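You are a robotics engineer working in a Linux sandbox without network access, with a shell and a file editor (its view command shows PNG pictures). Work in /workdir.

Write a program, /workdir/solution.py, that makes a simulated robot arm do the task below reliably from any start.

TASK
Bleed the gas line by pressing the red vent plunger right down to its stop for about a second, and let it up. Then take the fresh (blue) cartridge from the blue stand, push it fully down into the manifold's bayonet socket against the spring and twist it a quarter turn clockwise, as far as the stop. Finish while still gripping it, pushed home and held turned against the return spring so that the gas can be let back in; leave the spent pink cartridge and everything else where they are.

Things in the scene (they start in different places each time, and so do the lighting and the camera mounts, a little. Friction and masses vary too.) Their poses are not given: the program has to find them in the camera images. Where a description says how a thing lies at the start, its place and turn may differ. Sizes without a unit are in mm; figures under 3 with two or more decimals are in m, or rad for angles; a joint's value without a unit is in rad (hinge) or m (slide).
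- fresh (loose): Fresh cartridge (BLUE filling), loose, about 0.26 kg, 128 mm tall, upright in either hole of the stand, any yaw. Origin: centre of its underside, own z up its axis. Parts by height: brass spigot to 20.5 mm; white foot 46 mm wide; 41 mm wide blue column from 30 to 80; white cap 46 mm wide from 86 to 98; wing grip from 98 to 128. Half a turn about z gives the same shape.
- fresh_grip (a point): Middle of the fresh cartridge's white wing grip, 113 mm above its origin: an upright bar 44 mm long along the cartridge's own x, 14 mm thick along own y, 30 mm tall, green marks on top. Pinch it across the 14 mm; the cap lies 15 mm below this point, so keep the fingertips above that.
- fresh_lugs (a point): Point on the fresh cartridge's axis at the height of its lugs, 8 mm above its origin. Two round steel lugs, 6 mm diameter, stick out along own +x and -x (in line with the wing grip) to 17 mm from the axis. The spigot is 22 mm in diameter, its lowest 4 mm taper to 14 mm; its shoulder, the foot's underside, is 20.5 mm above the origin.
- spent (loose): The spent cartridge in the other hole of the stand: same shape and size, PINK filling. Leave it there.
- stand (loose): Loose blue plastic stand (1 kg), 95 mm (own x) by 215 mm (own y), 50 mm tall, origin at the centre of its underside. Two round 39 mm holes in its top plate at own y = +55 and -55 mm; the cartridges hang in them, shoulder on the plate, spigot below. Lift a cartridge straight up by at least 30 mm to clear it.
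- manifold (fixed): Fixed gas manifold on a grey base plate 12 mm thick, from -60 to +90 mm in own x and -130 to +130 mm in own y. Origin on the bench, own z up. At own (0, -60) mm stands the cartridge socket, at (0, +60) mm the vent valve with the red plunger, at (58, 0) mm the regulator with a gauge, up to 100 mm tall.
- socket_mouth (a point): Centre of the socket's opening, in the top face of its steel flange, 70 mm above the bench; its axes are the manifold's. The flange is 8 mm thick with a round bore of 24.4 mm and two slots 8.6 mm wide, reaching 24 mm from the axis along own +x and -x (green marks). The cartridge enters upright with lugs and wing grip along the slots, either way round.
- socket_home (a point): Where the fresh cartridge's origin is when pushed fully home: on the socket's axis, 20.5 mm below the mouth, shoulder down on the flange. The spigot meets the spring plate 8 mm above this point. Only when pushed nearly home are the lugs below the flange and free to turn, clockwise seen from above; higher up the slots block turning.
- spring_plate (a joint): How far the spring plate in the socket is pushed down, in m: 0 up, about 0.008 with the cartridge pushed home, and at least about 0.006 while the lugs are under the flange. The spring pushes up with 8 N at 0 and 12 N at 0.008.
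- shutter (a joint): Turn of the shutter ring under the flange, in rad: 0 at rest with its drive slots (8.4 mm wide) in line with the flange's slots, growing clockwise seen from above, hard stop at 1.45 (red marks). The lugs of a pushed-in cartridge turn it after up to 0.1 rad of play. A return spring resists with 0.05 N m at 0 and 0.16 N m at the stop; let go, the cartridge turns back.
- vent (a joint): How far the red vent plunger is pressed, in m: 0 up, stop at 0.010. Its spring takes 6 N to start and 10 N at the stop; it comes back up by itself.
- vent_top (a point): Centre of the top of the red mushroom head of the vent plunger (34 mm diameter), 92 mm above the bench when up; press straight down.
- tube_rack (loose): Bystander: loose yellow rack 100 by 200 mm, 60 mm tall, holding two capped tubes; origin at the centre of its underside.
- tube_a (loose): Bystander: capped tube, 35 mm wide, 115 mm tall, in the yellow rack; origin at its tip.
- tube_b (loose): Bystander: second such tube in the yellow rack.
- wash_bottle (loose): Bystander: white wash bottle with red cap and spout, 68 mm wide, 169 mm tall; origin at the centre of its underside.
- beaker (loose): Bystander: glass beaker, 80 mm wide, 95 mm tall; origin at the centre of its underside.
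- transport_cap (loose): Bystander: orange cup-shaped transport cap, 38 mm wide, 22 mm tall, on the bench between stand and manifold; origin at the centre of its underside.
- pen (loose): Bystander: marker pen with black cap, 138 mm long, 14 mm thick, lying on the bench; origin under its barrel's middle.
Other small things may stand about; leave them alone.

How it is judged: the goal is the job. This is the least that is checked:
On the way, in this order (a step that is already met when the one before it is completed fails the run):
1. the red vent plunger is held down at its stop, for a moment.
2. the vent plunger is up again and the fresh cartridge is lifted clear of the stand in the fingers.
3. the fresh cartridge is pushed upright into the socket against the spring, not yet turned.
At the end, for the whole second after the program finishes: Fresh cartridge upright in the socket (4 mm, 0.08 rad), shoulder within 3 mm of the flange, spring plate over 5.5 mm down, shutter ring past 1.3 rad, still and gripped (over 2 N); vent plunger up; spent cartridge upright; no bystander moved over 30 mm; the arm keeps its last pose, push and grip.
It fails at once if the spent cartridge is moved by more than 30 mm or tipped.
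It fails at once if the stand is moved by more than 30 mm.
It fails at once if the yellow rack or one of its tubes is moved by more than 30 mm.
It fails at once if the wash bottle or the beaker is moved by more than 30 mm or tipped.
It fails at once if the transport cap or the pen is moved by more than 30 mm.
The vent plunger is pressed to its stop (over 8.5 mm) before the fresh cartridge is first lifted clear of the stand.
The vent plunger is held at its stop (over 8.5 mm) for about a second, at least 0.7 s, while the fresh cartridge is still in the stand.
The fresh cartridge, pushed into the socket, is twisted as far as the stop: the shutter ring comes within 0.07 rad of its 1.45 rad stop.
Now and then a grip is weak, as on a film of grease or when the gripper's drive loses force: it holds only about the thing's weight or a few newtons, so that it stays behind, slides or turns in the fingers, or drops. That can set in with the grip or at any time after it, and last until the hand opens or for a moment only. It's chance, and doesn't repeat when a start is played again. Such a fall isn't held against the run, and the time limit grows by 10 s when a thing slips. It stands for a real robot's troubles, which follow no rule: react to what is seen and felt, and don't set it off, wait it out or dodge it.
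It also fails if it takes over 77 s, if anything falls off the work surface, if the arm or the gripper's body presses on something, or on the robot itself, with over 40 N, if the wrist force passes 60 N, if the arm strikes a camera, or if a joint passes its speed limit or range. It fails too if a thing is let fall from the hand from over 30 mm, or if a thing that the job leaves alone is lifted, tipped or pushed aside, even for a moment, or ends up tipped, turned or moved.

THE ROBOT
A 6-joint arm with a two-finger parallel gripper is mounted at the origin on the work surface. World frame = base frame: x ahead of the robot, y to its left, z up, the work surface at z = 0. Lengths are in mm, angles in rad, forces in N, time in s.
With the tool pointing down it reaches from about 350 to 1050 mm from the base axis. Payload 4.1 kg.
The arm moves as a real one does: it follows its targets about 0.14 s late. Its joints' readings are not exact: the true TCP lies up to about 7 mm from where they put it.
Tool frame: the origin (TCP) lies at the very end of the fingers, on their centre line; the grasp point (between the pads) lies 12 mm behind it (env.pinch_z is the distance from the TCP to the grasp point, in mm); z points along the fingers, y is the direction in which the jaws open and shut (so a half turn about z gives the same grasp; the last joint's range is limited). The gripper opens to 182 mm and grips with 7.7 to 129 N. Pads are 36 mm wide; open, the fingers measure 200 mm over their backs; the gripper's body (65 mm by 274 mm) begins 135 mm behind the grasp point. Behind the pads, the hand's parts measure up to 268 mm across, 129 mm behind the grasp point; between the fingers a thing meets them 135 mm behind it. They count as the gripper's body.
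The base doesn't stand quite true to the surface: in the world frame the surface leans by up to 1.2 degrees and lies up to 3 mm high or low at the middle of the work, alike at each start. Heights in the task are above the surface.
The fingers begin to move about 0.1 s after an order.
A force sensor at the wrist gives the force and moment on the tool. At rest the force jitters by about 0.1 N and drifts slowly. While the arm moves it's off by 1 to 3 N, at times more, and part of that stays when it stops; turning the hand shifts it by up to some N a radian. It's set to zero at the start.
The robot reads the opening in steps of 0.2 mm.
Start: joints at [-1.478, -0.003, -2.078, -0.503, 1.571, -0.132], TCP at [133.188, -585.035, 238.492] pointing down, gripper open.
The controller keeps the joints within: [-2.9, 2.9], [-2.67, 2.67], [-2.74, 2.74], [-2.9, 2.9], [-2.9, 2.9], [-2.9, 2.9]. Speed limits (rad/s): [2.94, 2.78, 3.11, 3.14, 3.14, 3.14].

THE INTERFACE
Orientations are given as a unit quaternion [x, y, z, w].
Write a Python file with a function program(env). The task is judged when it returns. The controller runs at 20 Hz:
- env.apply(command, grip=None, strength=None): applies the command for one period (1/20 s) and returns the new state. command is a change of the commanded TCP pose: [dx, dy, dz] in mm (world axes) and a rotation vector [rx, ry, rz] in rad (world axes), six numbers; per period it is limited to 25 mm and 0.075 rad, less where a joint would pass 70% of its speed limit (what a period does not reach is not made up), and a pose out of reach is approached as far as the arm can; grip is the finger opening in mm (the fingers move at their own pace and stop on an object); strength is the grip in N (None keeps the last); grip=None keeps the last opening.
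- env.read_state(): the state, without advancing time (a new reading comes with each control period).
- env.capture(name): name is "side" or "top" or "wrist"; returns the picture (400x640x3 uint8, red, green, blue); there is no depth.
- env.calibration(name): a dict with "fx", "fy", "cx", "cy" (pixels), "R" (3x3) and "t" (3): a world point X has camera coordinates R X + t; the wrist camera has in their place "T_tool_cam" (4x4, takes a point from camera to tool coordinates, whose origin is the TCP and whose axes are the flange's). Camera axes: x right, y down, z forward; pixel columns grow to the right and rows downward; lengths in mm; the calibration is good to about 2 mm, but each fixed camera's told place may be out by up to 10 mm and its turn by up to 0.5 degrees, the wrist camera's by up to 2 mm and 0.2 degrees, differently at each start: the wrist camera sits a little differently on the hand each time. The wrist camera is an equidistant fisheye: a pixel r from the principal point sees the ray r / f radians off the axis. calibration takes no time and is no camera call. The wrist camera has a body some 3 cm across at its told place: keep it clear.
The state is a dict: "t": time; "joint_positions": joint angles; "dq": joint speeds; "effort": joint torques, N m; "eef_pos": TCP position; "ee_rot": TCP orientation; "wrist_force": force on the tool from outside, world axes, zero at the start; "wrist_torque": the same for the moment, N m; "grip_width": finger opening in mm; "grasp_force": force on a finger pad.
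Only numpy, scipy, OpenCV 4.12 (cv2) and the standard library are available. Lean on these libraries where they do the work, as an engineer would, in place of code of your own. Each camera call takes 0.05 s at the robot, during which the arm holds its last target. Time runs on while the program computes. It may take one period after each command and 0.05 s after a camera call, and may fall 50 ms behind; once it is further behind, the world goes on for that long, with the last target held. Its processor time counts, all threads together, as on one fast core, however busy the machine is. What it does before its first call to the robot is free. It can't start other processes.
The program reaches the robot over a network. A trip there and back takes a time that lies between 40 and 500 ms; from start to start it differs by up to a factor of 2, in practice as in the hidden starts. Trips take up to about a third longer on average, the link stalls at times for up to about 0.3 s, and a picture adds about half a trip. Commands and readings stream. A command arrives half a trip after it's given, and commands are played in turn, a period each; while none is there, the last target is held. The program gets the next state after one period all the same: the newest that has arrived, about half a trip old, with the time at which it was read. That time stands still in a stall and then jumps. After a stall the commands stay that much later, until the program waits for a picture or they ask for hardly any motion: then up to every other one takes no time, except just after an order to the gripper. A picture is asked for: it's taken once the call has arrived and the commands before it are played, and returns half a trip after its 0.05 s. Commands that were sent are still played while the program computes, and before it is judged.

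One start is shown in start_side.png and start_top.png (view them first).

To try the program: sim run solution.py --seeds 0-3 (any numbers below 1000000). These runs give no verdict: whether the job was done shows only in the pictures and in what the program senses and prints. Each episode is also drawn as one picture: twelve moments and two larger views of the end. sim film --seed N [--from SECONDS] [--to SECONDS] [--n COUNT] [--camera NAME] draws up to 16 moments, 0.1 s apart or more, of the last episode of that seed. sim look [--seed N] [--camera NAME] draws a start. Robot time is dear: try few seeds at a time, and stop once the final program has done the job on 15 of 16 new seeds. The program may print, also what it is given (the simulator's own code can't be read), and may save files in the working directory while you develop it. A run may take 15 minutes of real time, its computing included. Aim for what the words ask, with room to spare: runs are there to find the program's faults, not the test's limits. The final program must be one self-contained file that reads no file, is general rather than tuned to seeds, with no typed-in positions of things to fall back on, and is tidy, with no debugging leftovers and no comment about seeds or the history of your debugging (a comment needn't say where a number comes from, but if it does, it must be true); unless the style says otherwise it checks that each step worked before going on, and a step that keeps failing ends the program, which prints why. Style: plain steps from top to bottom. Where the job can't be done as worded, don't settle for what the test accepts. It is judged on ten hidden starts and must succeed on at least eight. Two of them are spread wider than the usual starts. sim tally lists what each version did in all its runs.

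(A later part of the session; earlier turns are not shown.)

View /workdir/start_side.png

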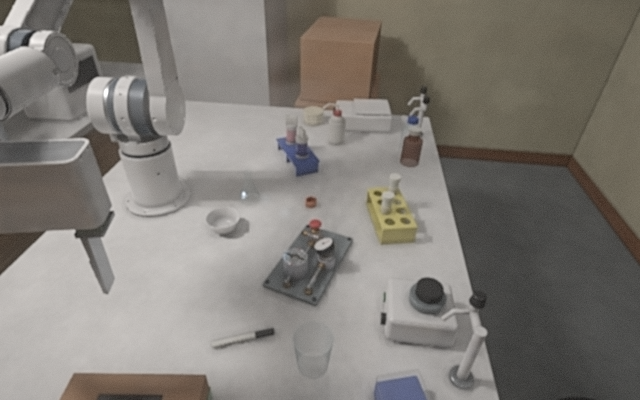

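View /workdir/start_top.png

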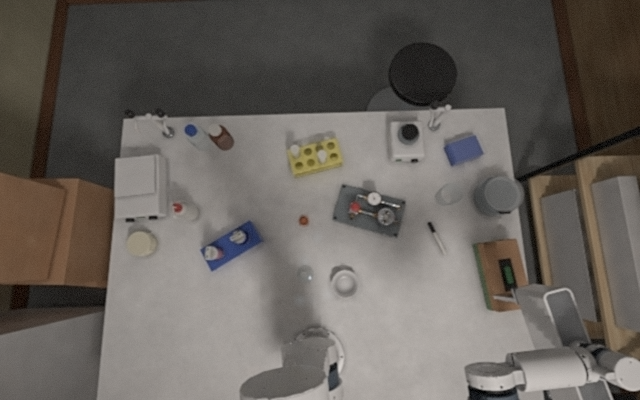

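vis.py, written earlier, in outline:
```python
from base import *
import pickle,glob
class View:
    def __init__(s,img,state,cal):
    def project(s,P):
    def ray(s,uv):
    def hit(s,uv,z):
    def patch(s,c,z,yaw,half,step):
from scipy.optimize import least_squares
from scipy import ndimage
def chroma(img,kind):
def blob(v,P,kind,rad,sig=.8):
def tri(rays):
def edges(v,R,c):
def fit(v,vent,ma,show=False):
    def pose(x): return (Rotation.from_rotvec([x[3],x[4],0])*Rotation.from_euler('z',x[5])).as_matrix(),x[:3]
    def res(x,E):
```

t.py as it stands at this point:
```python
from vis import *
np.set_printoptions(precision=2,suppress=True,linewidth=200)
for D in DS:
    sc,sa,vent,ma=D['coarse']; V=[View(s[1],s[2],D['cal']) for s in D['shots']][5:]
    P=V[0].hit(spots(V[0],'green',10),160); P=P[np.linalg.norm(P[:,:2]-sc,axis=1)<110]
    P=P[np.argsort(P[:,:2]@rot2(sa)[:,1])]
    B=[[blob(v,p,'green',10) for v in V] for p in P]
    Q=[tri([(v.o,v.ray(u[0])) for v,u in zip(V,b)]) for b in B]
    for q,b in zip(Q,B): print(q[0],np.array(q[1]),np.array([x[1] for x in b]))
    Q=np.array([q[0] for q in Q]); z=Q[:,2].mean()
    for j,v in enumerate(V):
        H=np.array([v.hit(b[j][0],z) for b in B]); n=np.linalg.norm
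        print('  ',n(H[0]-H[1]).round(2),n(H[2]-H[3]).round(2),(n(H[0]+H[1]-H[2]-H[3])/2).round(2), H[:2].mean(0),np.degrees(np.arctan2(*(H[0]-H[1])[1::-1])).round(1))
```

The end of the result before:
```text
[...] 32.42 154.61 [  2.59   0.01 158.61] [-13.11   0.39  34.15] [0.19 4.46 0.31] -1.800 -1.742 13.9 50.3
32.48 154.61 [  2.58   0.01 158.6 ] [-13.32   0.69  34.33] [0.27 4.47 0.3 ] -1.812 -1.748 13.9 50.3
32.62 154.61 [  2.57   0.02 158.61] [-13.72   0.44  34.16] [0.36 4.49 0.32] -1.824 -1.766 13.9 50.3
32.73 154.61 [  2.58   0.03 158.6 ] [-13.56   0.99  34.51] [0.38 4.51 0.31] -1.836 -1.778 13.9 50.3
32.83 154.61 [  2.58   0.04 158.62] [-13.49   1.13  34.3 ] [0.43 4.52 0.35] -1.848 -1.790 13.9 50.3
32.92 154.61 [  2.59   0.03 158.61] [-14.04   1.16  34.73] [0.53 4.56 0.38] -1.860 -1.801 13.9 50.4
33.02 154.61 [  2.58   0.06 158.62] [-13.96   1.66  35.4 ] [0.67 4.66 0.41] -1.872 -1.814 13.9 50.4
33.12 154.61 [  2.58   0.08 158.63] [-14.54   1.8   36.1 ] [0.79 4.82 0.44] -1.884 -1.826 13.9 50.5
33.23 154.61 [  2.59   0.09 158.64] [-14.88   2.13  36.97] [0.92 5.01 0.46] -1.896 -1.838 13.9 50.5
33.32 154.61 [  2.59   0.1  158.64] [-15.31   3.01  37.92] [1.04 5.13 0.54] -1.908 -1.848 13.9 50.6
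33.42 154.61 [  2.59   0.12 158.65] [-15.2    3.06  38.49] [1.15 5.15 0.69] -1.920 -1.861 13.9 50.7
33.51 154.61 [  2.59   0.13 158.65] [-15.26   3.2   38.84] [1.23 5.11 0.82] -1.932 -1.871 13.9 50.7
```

```bash
cd /workdir; python3 -c "import matplotlib; print(matplotlib.__version__)"; cat > kin.py <<'E'
import pickle,glob,numpy as np,cv2
from scipy.optimize import least_squares
from scipy.spatial.transform import Rotation
np.set_printoptions(precision=3,suppress=True,linewidth=200)
LS=[pickle.load(open(f,'rb'))['log'] for f in sorted(glob.glob('data/v1*'))]
Q=np.array([s['joint_positions'] for L in LS for p,y,s in L]); P=np.array([s['eef_pos'] for L in LS for p,y,s in L])
def fk(q,k):
    a=q[...,1]; b=a-q[...,2]; c=b+q[...,3]
    r=k[0]+k[1]*np.sin(a)+k[2]*np.sin(b)+k[3]*np.cos(b)+k[4]*np.cos(c)+k[7]*np.sin(c)
    z=k[5]+k[1]*np.cos(a)+k[2]*np.cos(b)-k[3]*np.sin(b)-k[4]*np.sin(c)+k[7]*np.cos(c)
    l=k[6]+k[8]*(q[...,4]-np.pi/2)
    return np.stack([r*np.cos(q[...,0])-l*np.sin(q[...,0]),r*np.sin(q[...,0])+l*np.cos(q[...,0]),z],-1)
f=least_squares(lambda k:(fk(Q,k)-P).ravel(),[0,500,500,0,400,300,78,0,0]); K=f.x
def ik(p,q0):
    def q(x): return np.array([x[0],x[1],x[2],np.pi/2-x[1]+x[2],np.pi/2,0])
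    return q(least_squares(lambda x:fk(q(x),K)-p,q0[:3]).x)
if __name__=='__main__':
    print(K,np.abs(f.fun).max())
    L=LS[1]
    for rng in ((300+10,345),(380,450),(200,225)):
      for i in range(*rng):
        p,y,s=L[i]; qc=ik(p,s['joint_positions']); q0=ik(L[rng[0]][0],s['joint_positions'])
        print('%.2f'%s['t'],1000*(qc-q0)[:4].round(4),1000*(s['joint_positions']-q0)[:4].round(4),s['effort'][:4].round(1))
      print()
E
python3 kin.py
```

View /workdir/m1.png

```text
[  0.009 448.26  426.54    0.    315.54  311.58   78.7   222.732 315.54 ] 0.00046410622411485747
16.70 [0. 0. 0. 0.] [-0.1 -0.6 -0.   0.6] [ 29.1 -34.5   5.3 -12. ]
16.75 [0. 0. 0. 0.] [-0.  -0.6 -0.   0.6] [ 29.  -34.6   5.2 -11.9]
16.79 [0. 0. 0. 0.] [-0.1 -0.6 -0.   0.6] [ 29.  -34.4   5.3 -11.9]
16.79 [0. 0. 0. 0.] [-0.1 -0.6 -0.   0.6] [ 29.  -34.4   5.3 -11.9]
16.79 [0. 0. 0. 0.] [-0.1 -0.6 -0.   0.6] [ 29.  -34.4   5.3 -11.9]
16.96 [0. 0. 0. 0.] [-0.1 -0.6  0.   0.6] [ 29.1 -34.5   5.3 -12. ]
17.00 [0. 0. 0. 0.] [-0.1 -0.6 -0.   0.6] [ 29.  -34.5   5.2 -12. ]
17.06 [0. 0. 0. 0.] [-0.1 -0.6 -0.   0.6] [ 29.  -34.5   5.2 -11.8]
17.11 [0. 0. 0. 0.] [-0.1 -0.6 -0.   0.6] [ 29.  -34.6   5.2 -11.9]
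17.16 [0. 0. 0. 0.] [-0.1 -0.6  0.   0.6] [ 29.  -34.6   5.3 -11.9]
17.19 [0. 0. 0. 0.] [-0.1 -0.6 -0.   0.6] [ 29.1 -34.6   5.3 -11.9]
17.19 [0. 0. 0. 0.] [-0.1 -0.6 -0.   0.6] [ 29.1 -34.6   5.3 -11.9]
17.30 [0. 0. 0. 0.] [-0.1 -0.6  0.   0.6] [ 29.1 -34.5   5.3 -11.9]
17.53 [ 0.  -1.9  0.9  2.8] [-0.1 -0.6  0.   0.6] [ 29.  -34.5   5.3 -11.9]
17.57 [ 0.  -7.2  3.6 10.8] [-0.1 -0.6  0.   0.6] [ 29.1 -34.6   5.2 -11.9]
17.62 [  0.  -15.5   7.9  23.4] [-0.  -0.6  0.   0.6] [ 29.1 -39.5   6.3 -11.2]
17.68 [  0.  -25.7  13.5  39.2] [-0.1 -0.6  0.   0.6] [ 29.  -64.4  11.6  -7.2]
17.73 [  0.  -36.8  19.9  56.7] [-0.  -1.1 -0.2  0.9] [ 29.  -88.7  21.5   0.1]
17.77 [  0.  -47.7  26.6  74.2] [-0.  -3.5 -0.1  5.6] [ 29.1 -99.3  35.1   0.9]
17.82 [  0.  -57.2  32.9  90. ] [-0.  -9.5 -0.1 18. ] [ 28.9 -96.5  53.2  -0.6]
17.88 [ -0.  -64.6  38.  102.6] [ -0.  -18.1   1.5  33.5] [ 29.1 -96.   63.2  -2.7]
17.93 [  0.  -69.3  41.3 110.6] [ -0.  -28.8   7.1  49.1] [ 29.1 -83.   57.6  -1.5]
17.98 [ -0.  -70.9  42.5 113.4] [ -0.  -42.3  16.4  66.5] [ 28.9 -64.7  47.2  -0.4]
18.03 [  0.  -70.9  42.5 113.4] [ -0.  -53.   24.3  80.8] [ 29.  -54.4  44.8  -0.6]
18.08 [ -0.  -70.9  42.5 113.4] [ -0.  -61.9  31.2  93.1] [ 28.8 -45.   41.7  -1. ]
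18.12 [  0.  -70.9  42.5 113.4] [ -0.  -67.3  35.7 100.6] [ 28.8 -40.7  40.   -0.9]
18.17 [  0.  -70.9  42.5 113.4] [ -0.1 -70.6  38.7 105.6] [ 28.9 -42.   40.1  -0.8]
18.22 [ -0.  -70.9  42.5 113.4] [ -0.  -72.4  40.6 109.2] [ 28.8 -49.2  42.   -0.9]
18.28 [  0.  -70.9  42.5 113.4] [ -0.  -72.5  41.3 112.1] [ 28.9 -52.2  45.9  -1.4]
18.33 [ -0.  -70.9  42.5 113.4] [ -0.  -72.5  41.3 113.1] [ 28.8 -50.3  47.1  -1.4]
18.38 [ -0.  -70.9  42.5 113.4] [ -0.  -72.5  41.3 113.5] [ 28.7 -48.9  48.2  -1.2]
18.61 [  0.  -72.7  43.9 116.6] [ -0.  -72.5  42.2 114.2] [ 28.6 -44.3  47.1  -1.5]
18.66 [  0.  -78.2  48.  126.2] [ -0.  -72.5  42.9 114.2] [ 28.7 -44.1  46.1  -1.2]
18.70 [  0.  -86.9  54.8 141.7] [ -0.  -72.5  43.3 114.2] [ 28.7 -49.3  47.1  -0.2]
18.76 [  0.  -98.   64.2 162.2] [ -0.1 -72.5  44.1 116.5] [ 28.6 -73.1  49.8  -0.4]

20.56 [0. 0. 0. 0.] [-79.   11.3  21.8   2.1] [ 32.9 -39.8  14.6  -1.3]
20.61 [  0.    4.   -7.1 -11.1] [-57.6   6.3  17.5   2.8] [ 28.8 -40.1  14.6  -1.3]
20.66 [ -0.   10.5 -18.2 -28.7] [-39.1   2.5  14.3   3.3] [ 24.7 -40.7  14.4  -1.3]
20.70 [ -0.   19.3 -32.2 -51.5] [-26.4   0.2  12.2   3.6] [ 20.9 -40.4  12.9  -1.4]
20.75 [  0.   30.  -47.7 -77.7] [-14.5  -1.6  10.2   3.8] [ 16.5 -40.5  12.3  -1.2]
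20.81 [  -0.    41.9  -63.5 -105.4] [-5.7 -2.6  7.9  3.8] [ 15.7 -39.1  10.6  -2.5]
20.86 [   0.    54.   -78.2 -132.2] [-2.  -2.6  5.4  3.8] [ 19.5 -23.9   6.   -7.9]
20.91 [  -0.    65.3  -90.7 -156. ] [-0.7 -2.6  1.   2.6] [ 24.1   9.8   1.7 -15.6]
20.96 [   0.    74.5 -100.2 -174.7] [-0.6 -1.4 -6.4 -8.8] [ 25.9  30.8  -0.8 -14.2]
21.00 [   0.    80.4 -106.1 -186.6] [ -0.6   2.2 -14.9 -24. ] [ 25.3  32.1  -1.  -13.1]
21.05 [   0.    82.5 -108.1 -190.7] [ -0.6   9.3 -27.5 -44.5] [ 25.   26.7   0.7 -13.7]
21.11 [   0.    82.5 -108.1 -190.7] [ -0.6  20.8 -44.4 -71.6] [ 24.8  18.2   4.7 -14. ]
21.15 [   0.    82.5 -108.1 -190.7] [ -0.6  30.3 -57.  -92.1] [ 24.9  11.    7.9 -13.9]
21.21 [   0.    82.5 -108.1 -190.7] [  -0.6   44.   -73.9 -120.3] [ 24.6  -0.5  12.4 -13.8]
21.25 [  -0.    82.5 -108.1 -190.7] [  -0.6   53.4  -84.6 -138.3] [ 24.7  -9.5  15.5 -13.4]
21.30 [  -0.    82.5 -108.1 -190.7] [  -0.6   63.1  -95.  -155.9] [ 24.7 -20.   18.6 -13.3]
21.34 [  -0.    82.5 -108.1 -190.7] [  -0.6   69.4 -101.2 -166.8] [ 24.8 -23.   20.5 -13.4]
21.41 [  -0.    82.5 -108.1 -190.7] [  -0.6   75.4 -106.4 -178.2] [ 25.1 -20.3  18.2 -13.2]
21.45 [  -0.    82.5 -108.1 -190.7] [  -0.6   77.2 -107.4 -182.3] [ 25.2 -14.7  15.  -12.9]
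21.76 [  -0.9   85.7 -107.2 -192.9] [  -0.6   79.2 -107.5 -189.6] [ 26.3  -2.4   9.8 -12.9]
21.81 [  -3.6   95.  -104.5 -199.5] [  -0.6   79.5 -107.5 -189.8] [ 26.5  -2.6   9.2 -12.9]
21.86 [  -7.6  109.4 -100.1 -209.5] [  -0.6   80.  -107.5 -190.1] [ 24.1   4.1  10.  -13. ]
21.91 [ -12.7  127.6  -94.3 -221.8] [  -0.6   81.5 -107.5 -191.8] [ 15.2  20.3  14.5 -13.2]
21.95 [ -18.1  147.7  -87.4 -235.1] [  -0.6   84.6 -107.5 -194.9] [  1.8  34.3  22.3 -13.1]
21.99 [ -23.5  167.8  -80.2 -248. ] [  -0.6   90.4 -107.5 -200.1] [-16.9  43.3  34.4 -13.1]
22.06 [ -28.2  185.9  -73.4 -259.3] [  -0.8  106.3 -107.3 -211.2] [-43.7  35.5  56.1 -13.4]
22.11 [ -31.9  200.3  -67.8 -268.1] [  -3.2  122.4 -104.6 -220.8] [-42.1  26.3  57.8 -14.1]
22.16 [ -34.2  209.5  -64.1 -273.5] [  -7.3  140.9  -99.1 -232.2] [-36.8  13.4  53.5 -13.6]
22.21 [ -35.1  212.6  -62.8 -275.4] [ -12.1  160.1  -92.3 -243.8] [-32.8  -2.1  49.2 -13.1]
22.26 [ -35.1  212.6  -62.8 -275.4] [ -16.8  178.3  -85.5 -254.3] [-29.3 -18.8  45.9 -12.8]
22.30 [ -35.1  212.6  -62.8 -275.4] [ -20.3  191.4  -80.5 -261.3] [-30.6 -34.4  46.9 -12.9]
22.36 [ -35.1  212.6  -62.8 -275.4] [ -24.7  204.7  -74.6 -268.1] [-28.  -46.1  45.4 -13. ]
22.41 [ -35.1  212.6  -62.8 -275.4] [ -27.7  210.6  -70.9 -271.5] [-27.2 -41.   44.6 -13. ]
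22.46 [ -35.1  212.6  -62.8 -275.4] [ -29.9  212.5  -68.4 -273.5] [-27.6 -27.9  44.9 -12.9]
22.51 [ -35.1  212.6  -62.8 -275.4] [ -31.5  212.5  -66.9 -274.7] [-28.6 -28.1  44.7 -12.3]
22.56 [ -35.1  212.6  -62.8 -275.4] [ -32.5  212.5  -65.8 -275.2] [-29.2 -32.3  45.1 -12.6]
22.60 [ -35.1  212.6  -62.8 -275.4] [ -33.2  212.5  -65.3 -275.4] [-29.4 -34.9  45.5 -12.7]
22.82 [ -35.1  213.1  -63.2 -276.3] [ -35.   212.5  -64.  -275.4] [-29.9 -45.3  46.5 -12.8]
22.88 [ -35.1  213.6  -63.5 -277.1] [ -35.2  212.5  -63.9 -275.5] [-30.  -47.5  46.3 -12.8]
22.92 [ -35.1  214.1  -63.9 -277.9] [ -35.3  212.5  -63.8 -275.4] [-29.7 -48.3  46.2 -13.1]
22.97 [ -35.1  214.6  -64.2 -278.8] [ -35.3  212.5  -63.7 -275.4] [-30.  -47.8  45.9 -13.5]
23.02 [ -35.1  215.   -64.6 -279.6] [ -35.4  212.5  -63.8 -275.7] [-30.  -46.1  44.8 -13.5]
23.07 [ -35.1  215.5  -64.9 -280.5] [ -35.4  212.5  -63.7 -277.1] [-30.1 -44.1  43.6 -12.6]
23.12 [ -35.1  216.   -65.3 -281.3] [ -35.4  212.5  -63.7 -278.1] [-30.  -41.6  42.1 -12.9]
23.17 [ -35.1  216.5  -65.6 -282.1] [ -35.4  212.5  -63.7 -278.7] [-30.1 -39.1  40.8 -12.8]
23.23 [ -35.1  217.   -66.  -283. ] [ -35.5  212.5  -63.7 -279.5] [-30.1 -35.2  38.8 -12.8]
23.27 [ -35.1  217.5  -66.3 -283.8] [ -35.5  212.5  -63.7 -280.1] [-30.1 -31.9  37.1 -12.9]
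23.32 [ -35.1  218.   -66.7 -284.7] [ -35.5  212.5  -63.7 -281.1] [-30.1 -26.1  34.4 -12.9]
23.38 [ -35.1  218.5  -67.  -285.5] [ -35.5  212.5  -63.7 -281.9] [-30.  -20.7  31.9 -12.9]
23.43 [ -35.1  219.   -67.4 -286.3] [ -35.4  212.5  -63.7 -282.7] [-30.  -14.7  29.1 -13. ]
23.47 [ -35.1  219.5  -67.7 -287.2] [ -35.5  212.5  -63.7 -283.4] [-30.   -8.9  26.6 -12.8]
23.52 [ -35.1  220.   -68.1 -288. ] [ -35.5  212.5  -63.7 -284.4] [-30.1  -2.1  22.8 -12.9]
23.57 [ -35.1  220.4  -68.4 -288.9] [ -35.4  212.9  -63.7 -285.1] [-30.1  -3.   20.  -12.8]
23.62 [ -35.1  220.9  -68.8 -289.7] [ -35.4  213.8  -63.7 -285.9] [-30.   -5.2  16.4 -12.9]
23.67 [ -35.1  221.4  -69.1 -290.5] [ -35.5  215.   -63.7 -286.7] [-30.   -7.1  12.4 -12.8]
23.72 [ -35.1  221.9  -69.4 -291.4] [ -35.5  216.2  -63.7 -287.5] [-29.9  -8.5   8.4 -13. ]
23.77 [ -35.1  222.4  -69.8 -292.2] [ -35.5  217.3  -63.7 -288.4] [-30.   -9.    4.8 -12.9]
23.82 [ -35.1  222.9  -70.1 -293.1] [ -35.4  218.3  -64.7 -289.5] [-30.   -8.6   6.8 -12.6]
23.86 [ -35.1  223.4  -70.5 -293.9] [ -35.4  218.8  -65.7 -290. ] [-29.9  -8.6   8.2 -12.9]
23.93 [ -35.1  223.9  -70.8 -294.8] [ -35.5  219.7  -67.6 -290.9] [-29.9  -8.5   9.6 -13. ]
23.98 [ -35.1  224.4  -71.2 -295.6] [ -35.5  220.4  -68.7 -291.8] [-29.9  -8.6   9.8 -12.9]
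24.02 [ -35.1  224.9  -71.5 -296.4] [ -35.5  220.9  -69.6 -292.7] [-30.   -8.4   9.5 -13. ]
24.07 [ -35.1  225.4  -71.8 -297.3] [ -35.5  221.5  -70.1 -293.6] [-29.9  -8.2   9.2 -13. ]
24.12 [ -35.1  225.9  -72.2 -298.1] [ -35.5  221.9  -70.7 -294.4] [-29.9  -8.    8.9 -12.8]
24.18 [ -35.1  226.4  -72.5 -299. ] [ -35.5  222.5  -71.1 -295.3] [-29.9  -8.    8.8 -12.9]
24.22 [ -35.1  226.9  -72.9 -299.8] [ -35.4  222.9  -71.4 -296. ] [-30.   -8.    8.7 -12.8]
24.24 [ -35.1  227.4  -73.2 -300.7] [ -35.4  223.1  -71.7 -296.4] [-29.9  -8.1   8.8 -12.8]
24.32 [ -35.1  227.9  -73.6 -301.5] [ -35.5  224.   -72.4 -297.8] [-29.9  -8.    8.7 -12.9]
24.38 [ -35.1  228.4  -73.9 -302.3] [ -35.5  224.5  -72.8 -298.6] [-29.9  -8.6   8.9 -12.9]
24.43 [ -35.1  229.   -74.2 -303.2] [ -35.5  224.9  -73.1 -299.3] [-29.9  -8.4   8.9 -12.9]

10.65 [0. 0. 0. 0.] [-0.  -4.6 -0.6 -0.4] [ 20.6  -1.    2.8 -12.1]
10.70 [0. 0. 0. 0.] [-0.  -4.6 -0.5 -0.4] [ 20.8  -1.1   2.7 -12.2]
10.75 [0. 0. 0. 0.] [-0.  -4.6 -0.6 -0.4] [ 20.8  -1.1   2.8 -12.1]
10.80 [ 0.  -2.7  0.8  3.5] [-0.  -4.6 -0.6 -0.4] [ 20.8  -1.1   2.8 -12.2]
10.85 [  0.  -10.7   3.   13.7] [-0.  -4.6 -0.6 -0.4] [ 20.7  -1.    2.8 -12.2]
10.90 [  0.  -23.4   7.   30.4] [-0.  -4.6 -0.5 -0.4] [ 20.8  -8.6   3.7 -11.3]
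10.95 [  0.  -40.2  12.6  52.8] [-0.  -4.6 -0.6 -0.4] [ 20.8 -37.8   7.2  -7.2]
10.98 [  0.  -59.8  20.1  79.9] [-0.  -4.6 -0.6 -0.4] [ 20.6 -68.1  11.8  -1.7]
11.05 [  0.  -81.3  29.3 110.7] [-0.1 -8.  -0.4  6.2] [  20.8 -108.1   27.8    3.9]
11.09 [  -0.  -103.5   40.1  143.6] [ -0.1 -14.4  -0.4  15.9] [  20.8 -112.8   40.     5. ]
11.14 [  -0.  -125.2   52.2  177.4] [ -0.1 -26.8   1.6  35.9] [  20.7 -110.    46.6    3.2]
11.20 [  -0.  -145.4   64.9  210.4] [ -0.1 -46.5   7.   66.8] [  20.7 -103.7   52.8   -0.2]
11.24 [   0.  -163.5   77.7  241.2] [ -0.1 -62.9  12.9  91. ] [ 20.9 -96.1  54.4   0.1]
11.29 [   0.  -178.8   89.6  268.4] [ -0.  -83.9  22.1 120.6] [ 20.8 -77.3  51.2   0.3]
11.35 [   0.  -190.9   99.9  290.9] [  -0.1 -108.2   34.8  155. ] [ 20.7 -70.4  49.7   0.9]
11.39 [   0.  -199.7  107.9  307.6] [  -0.1 -124.9   44.6  180.3] [ 20.8 -65.9  48.9   0.6]
11.45 [  -0. -205.  113.  318.] [  -0.1 -146.7   58.8  214.6] [ 20.9 -57.4  47.1   0.3]
11.50 [  -0.  -206.8  114.7  321.5] [  -0.1 -163.2   70.7  241.4] [ 20.7 -49.6  44.7   0.1]
11.55 [  -1.4 -207.5  113.8  321.3] [  -0.1 -177.1   81.5  264.4] [ 20.8 -42.9  42.   -0.2]
11.60 [  -5.4 -209.8  111.1  320.8] [  -0.1 -187.9   90.5  282.4] [ 20.7 -37.5  39.1  -0.4]
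11.65 [ -12.2 -213.4  106.6  320.1] [  -0.1 -195.4   97.2  295.7] [ 18.4 -40.4  40.3  -0.3]
11.70 [ -21.6 -218.4  100.6  319. ] [  -0.1 -200.1  101.9  305.1] [  8.4 -48.4  39.5  -0.7]
11.74 [ -33.7 -224.7   93.1  317.7] [  -0.1 -202.7  103.9  309.9] [ -9.8 -58.1  39.1  -0.7]
11.79 [ -48.4 -231.9   84.4  316.3] [  -0.1 -205.4  104.4  313.4] [-42.5 -68.6  35.9  -0.9]
11.85 [ -65.6 -240.    74.8  314.8] [  -2.8 -209.2  104.4  315.6] [-56.7 -76.8  18.2  -1.2]

Traceback (most recent call last):
  File "<string>", line 1, in <module>
    import matplotlib; print(matplotlib.__version__)
    ^^^^^^^^^^^^^^^^^
ModuleNotFoundError: No module named 'matplotlib'
```

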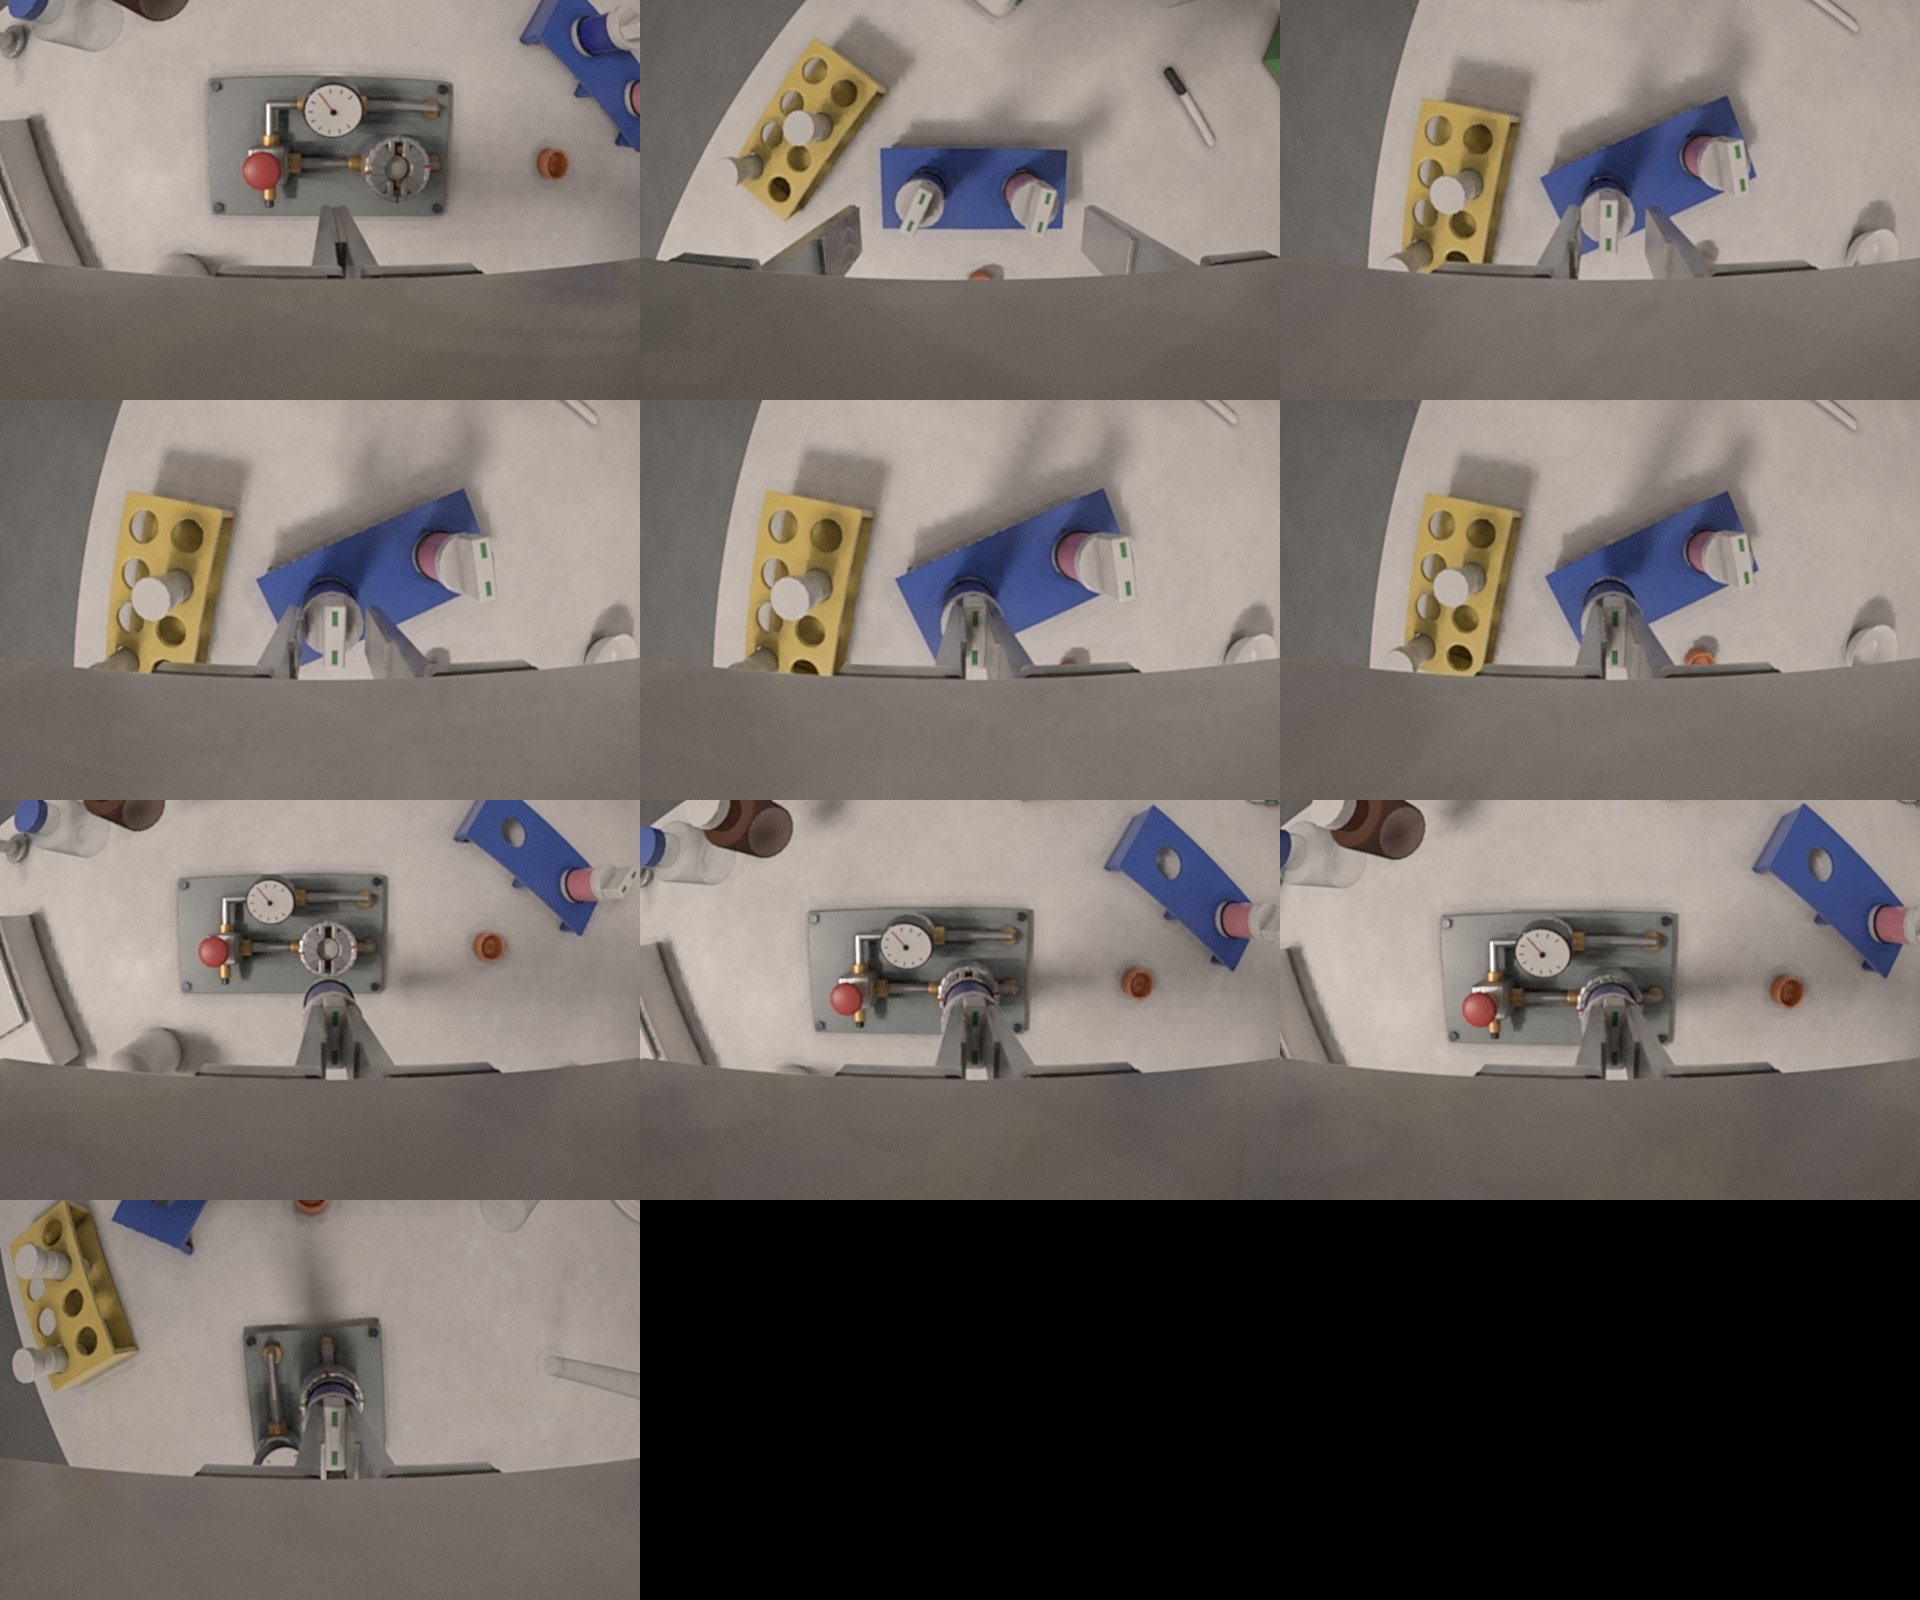

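```bash
cd /workdir; cat > t.py <<'E'
from vis import *
rows=[]
for f in sorted(glob.glob('data/v1*')):
    D=pickle.load(open(f,'rb'))
    im=[cv2.resize(s[1][165:285,295:375],None,fx=4,fy=4,interpolation=cv2.INTER_CUBIC) for s in D['shots'] if s[0] in('pre','down','closed','lift','over','above')]
    rows.append(np.hstack(im))
cv2.imwrite('m.png',cv2.convertScaleAbs(np.vstack(rows)[...,::-1],alpha=1.4))
E
python3 t.py
```

View /workdir/m.png

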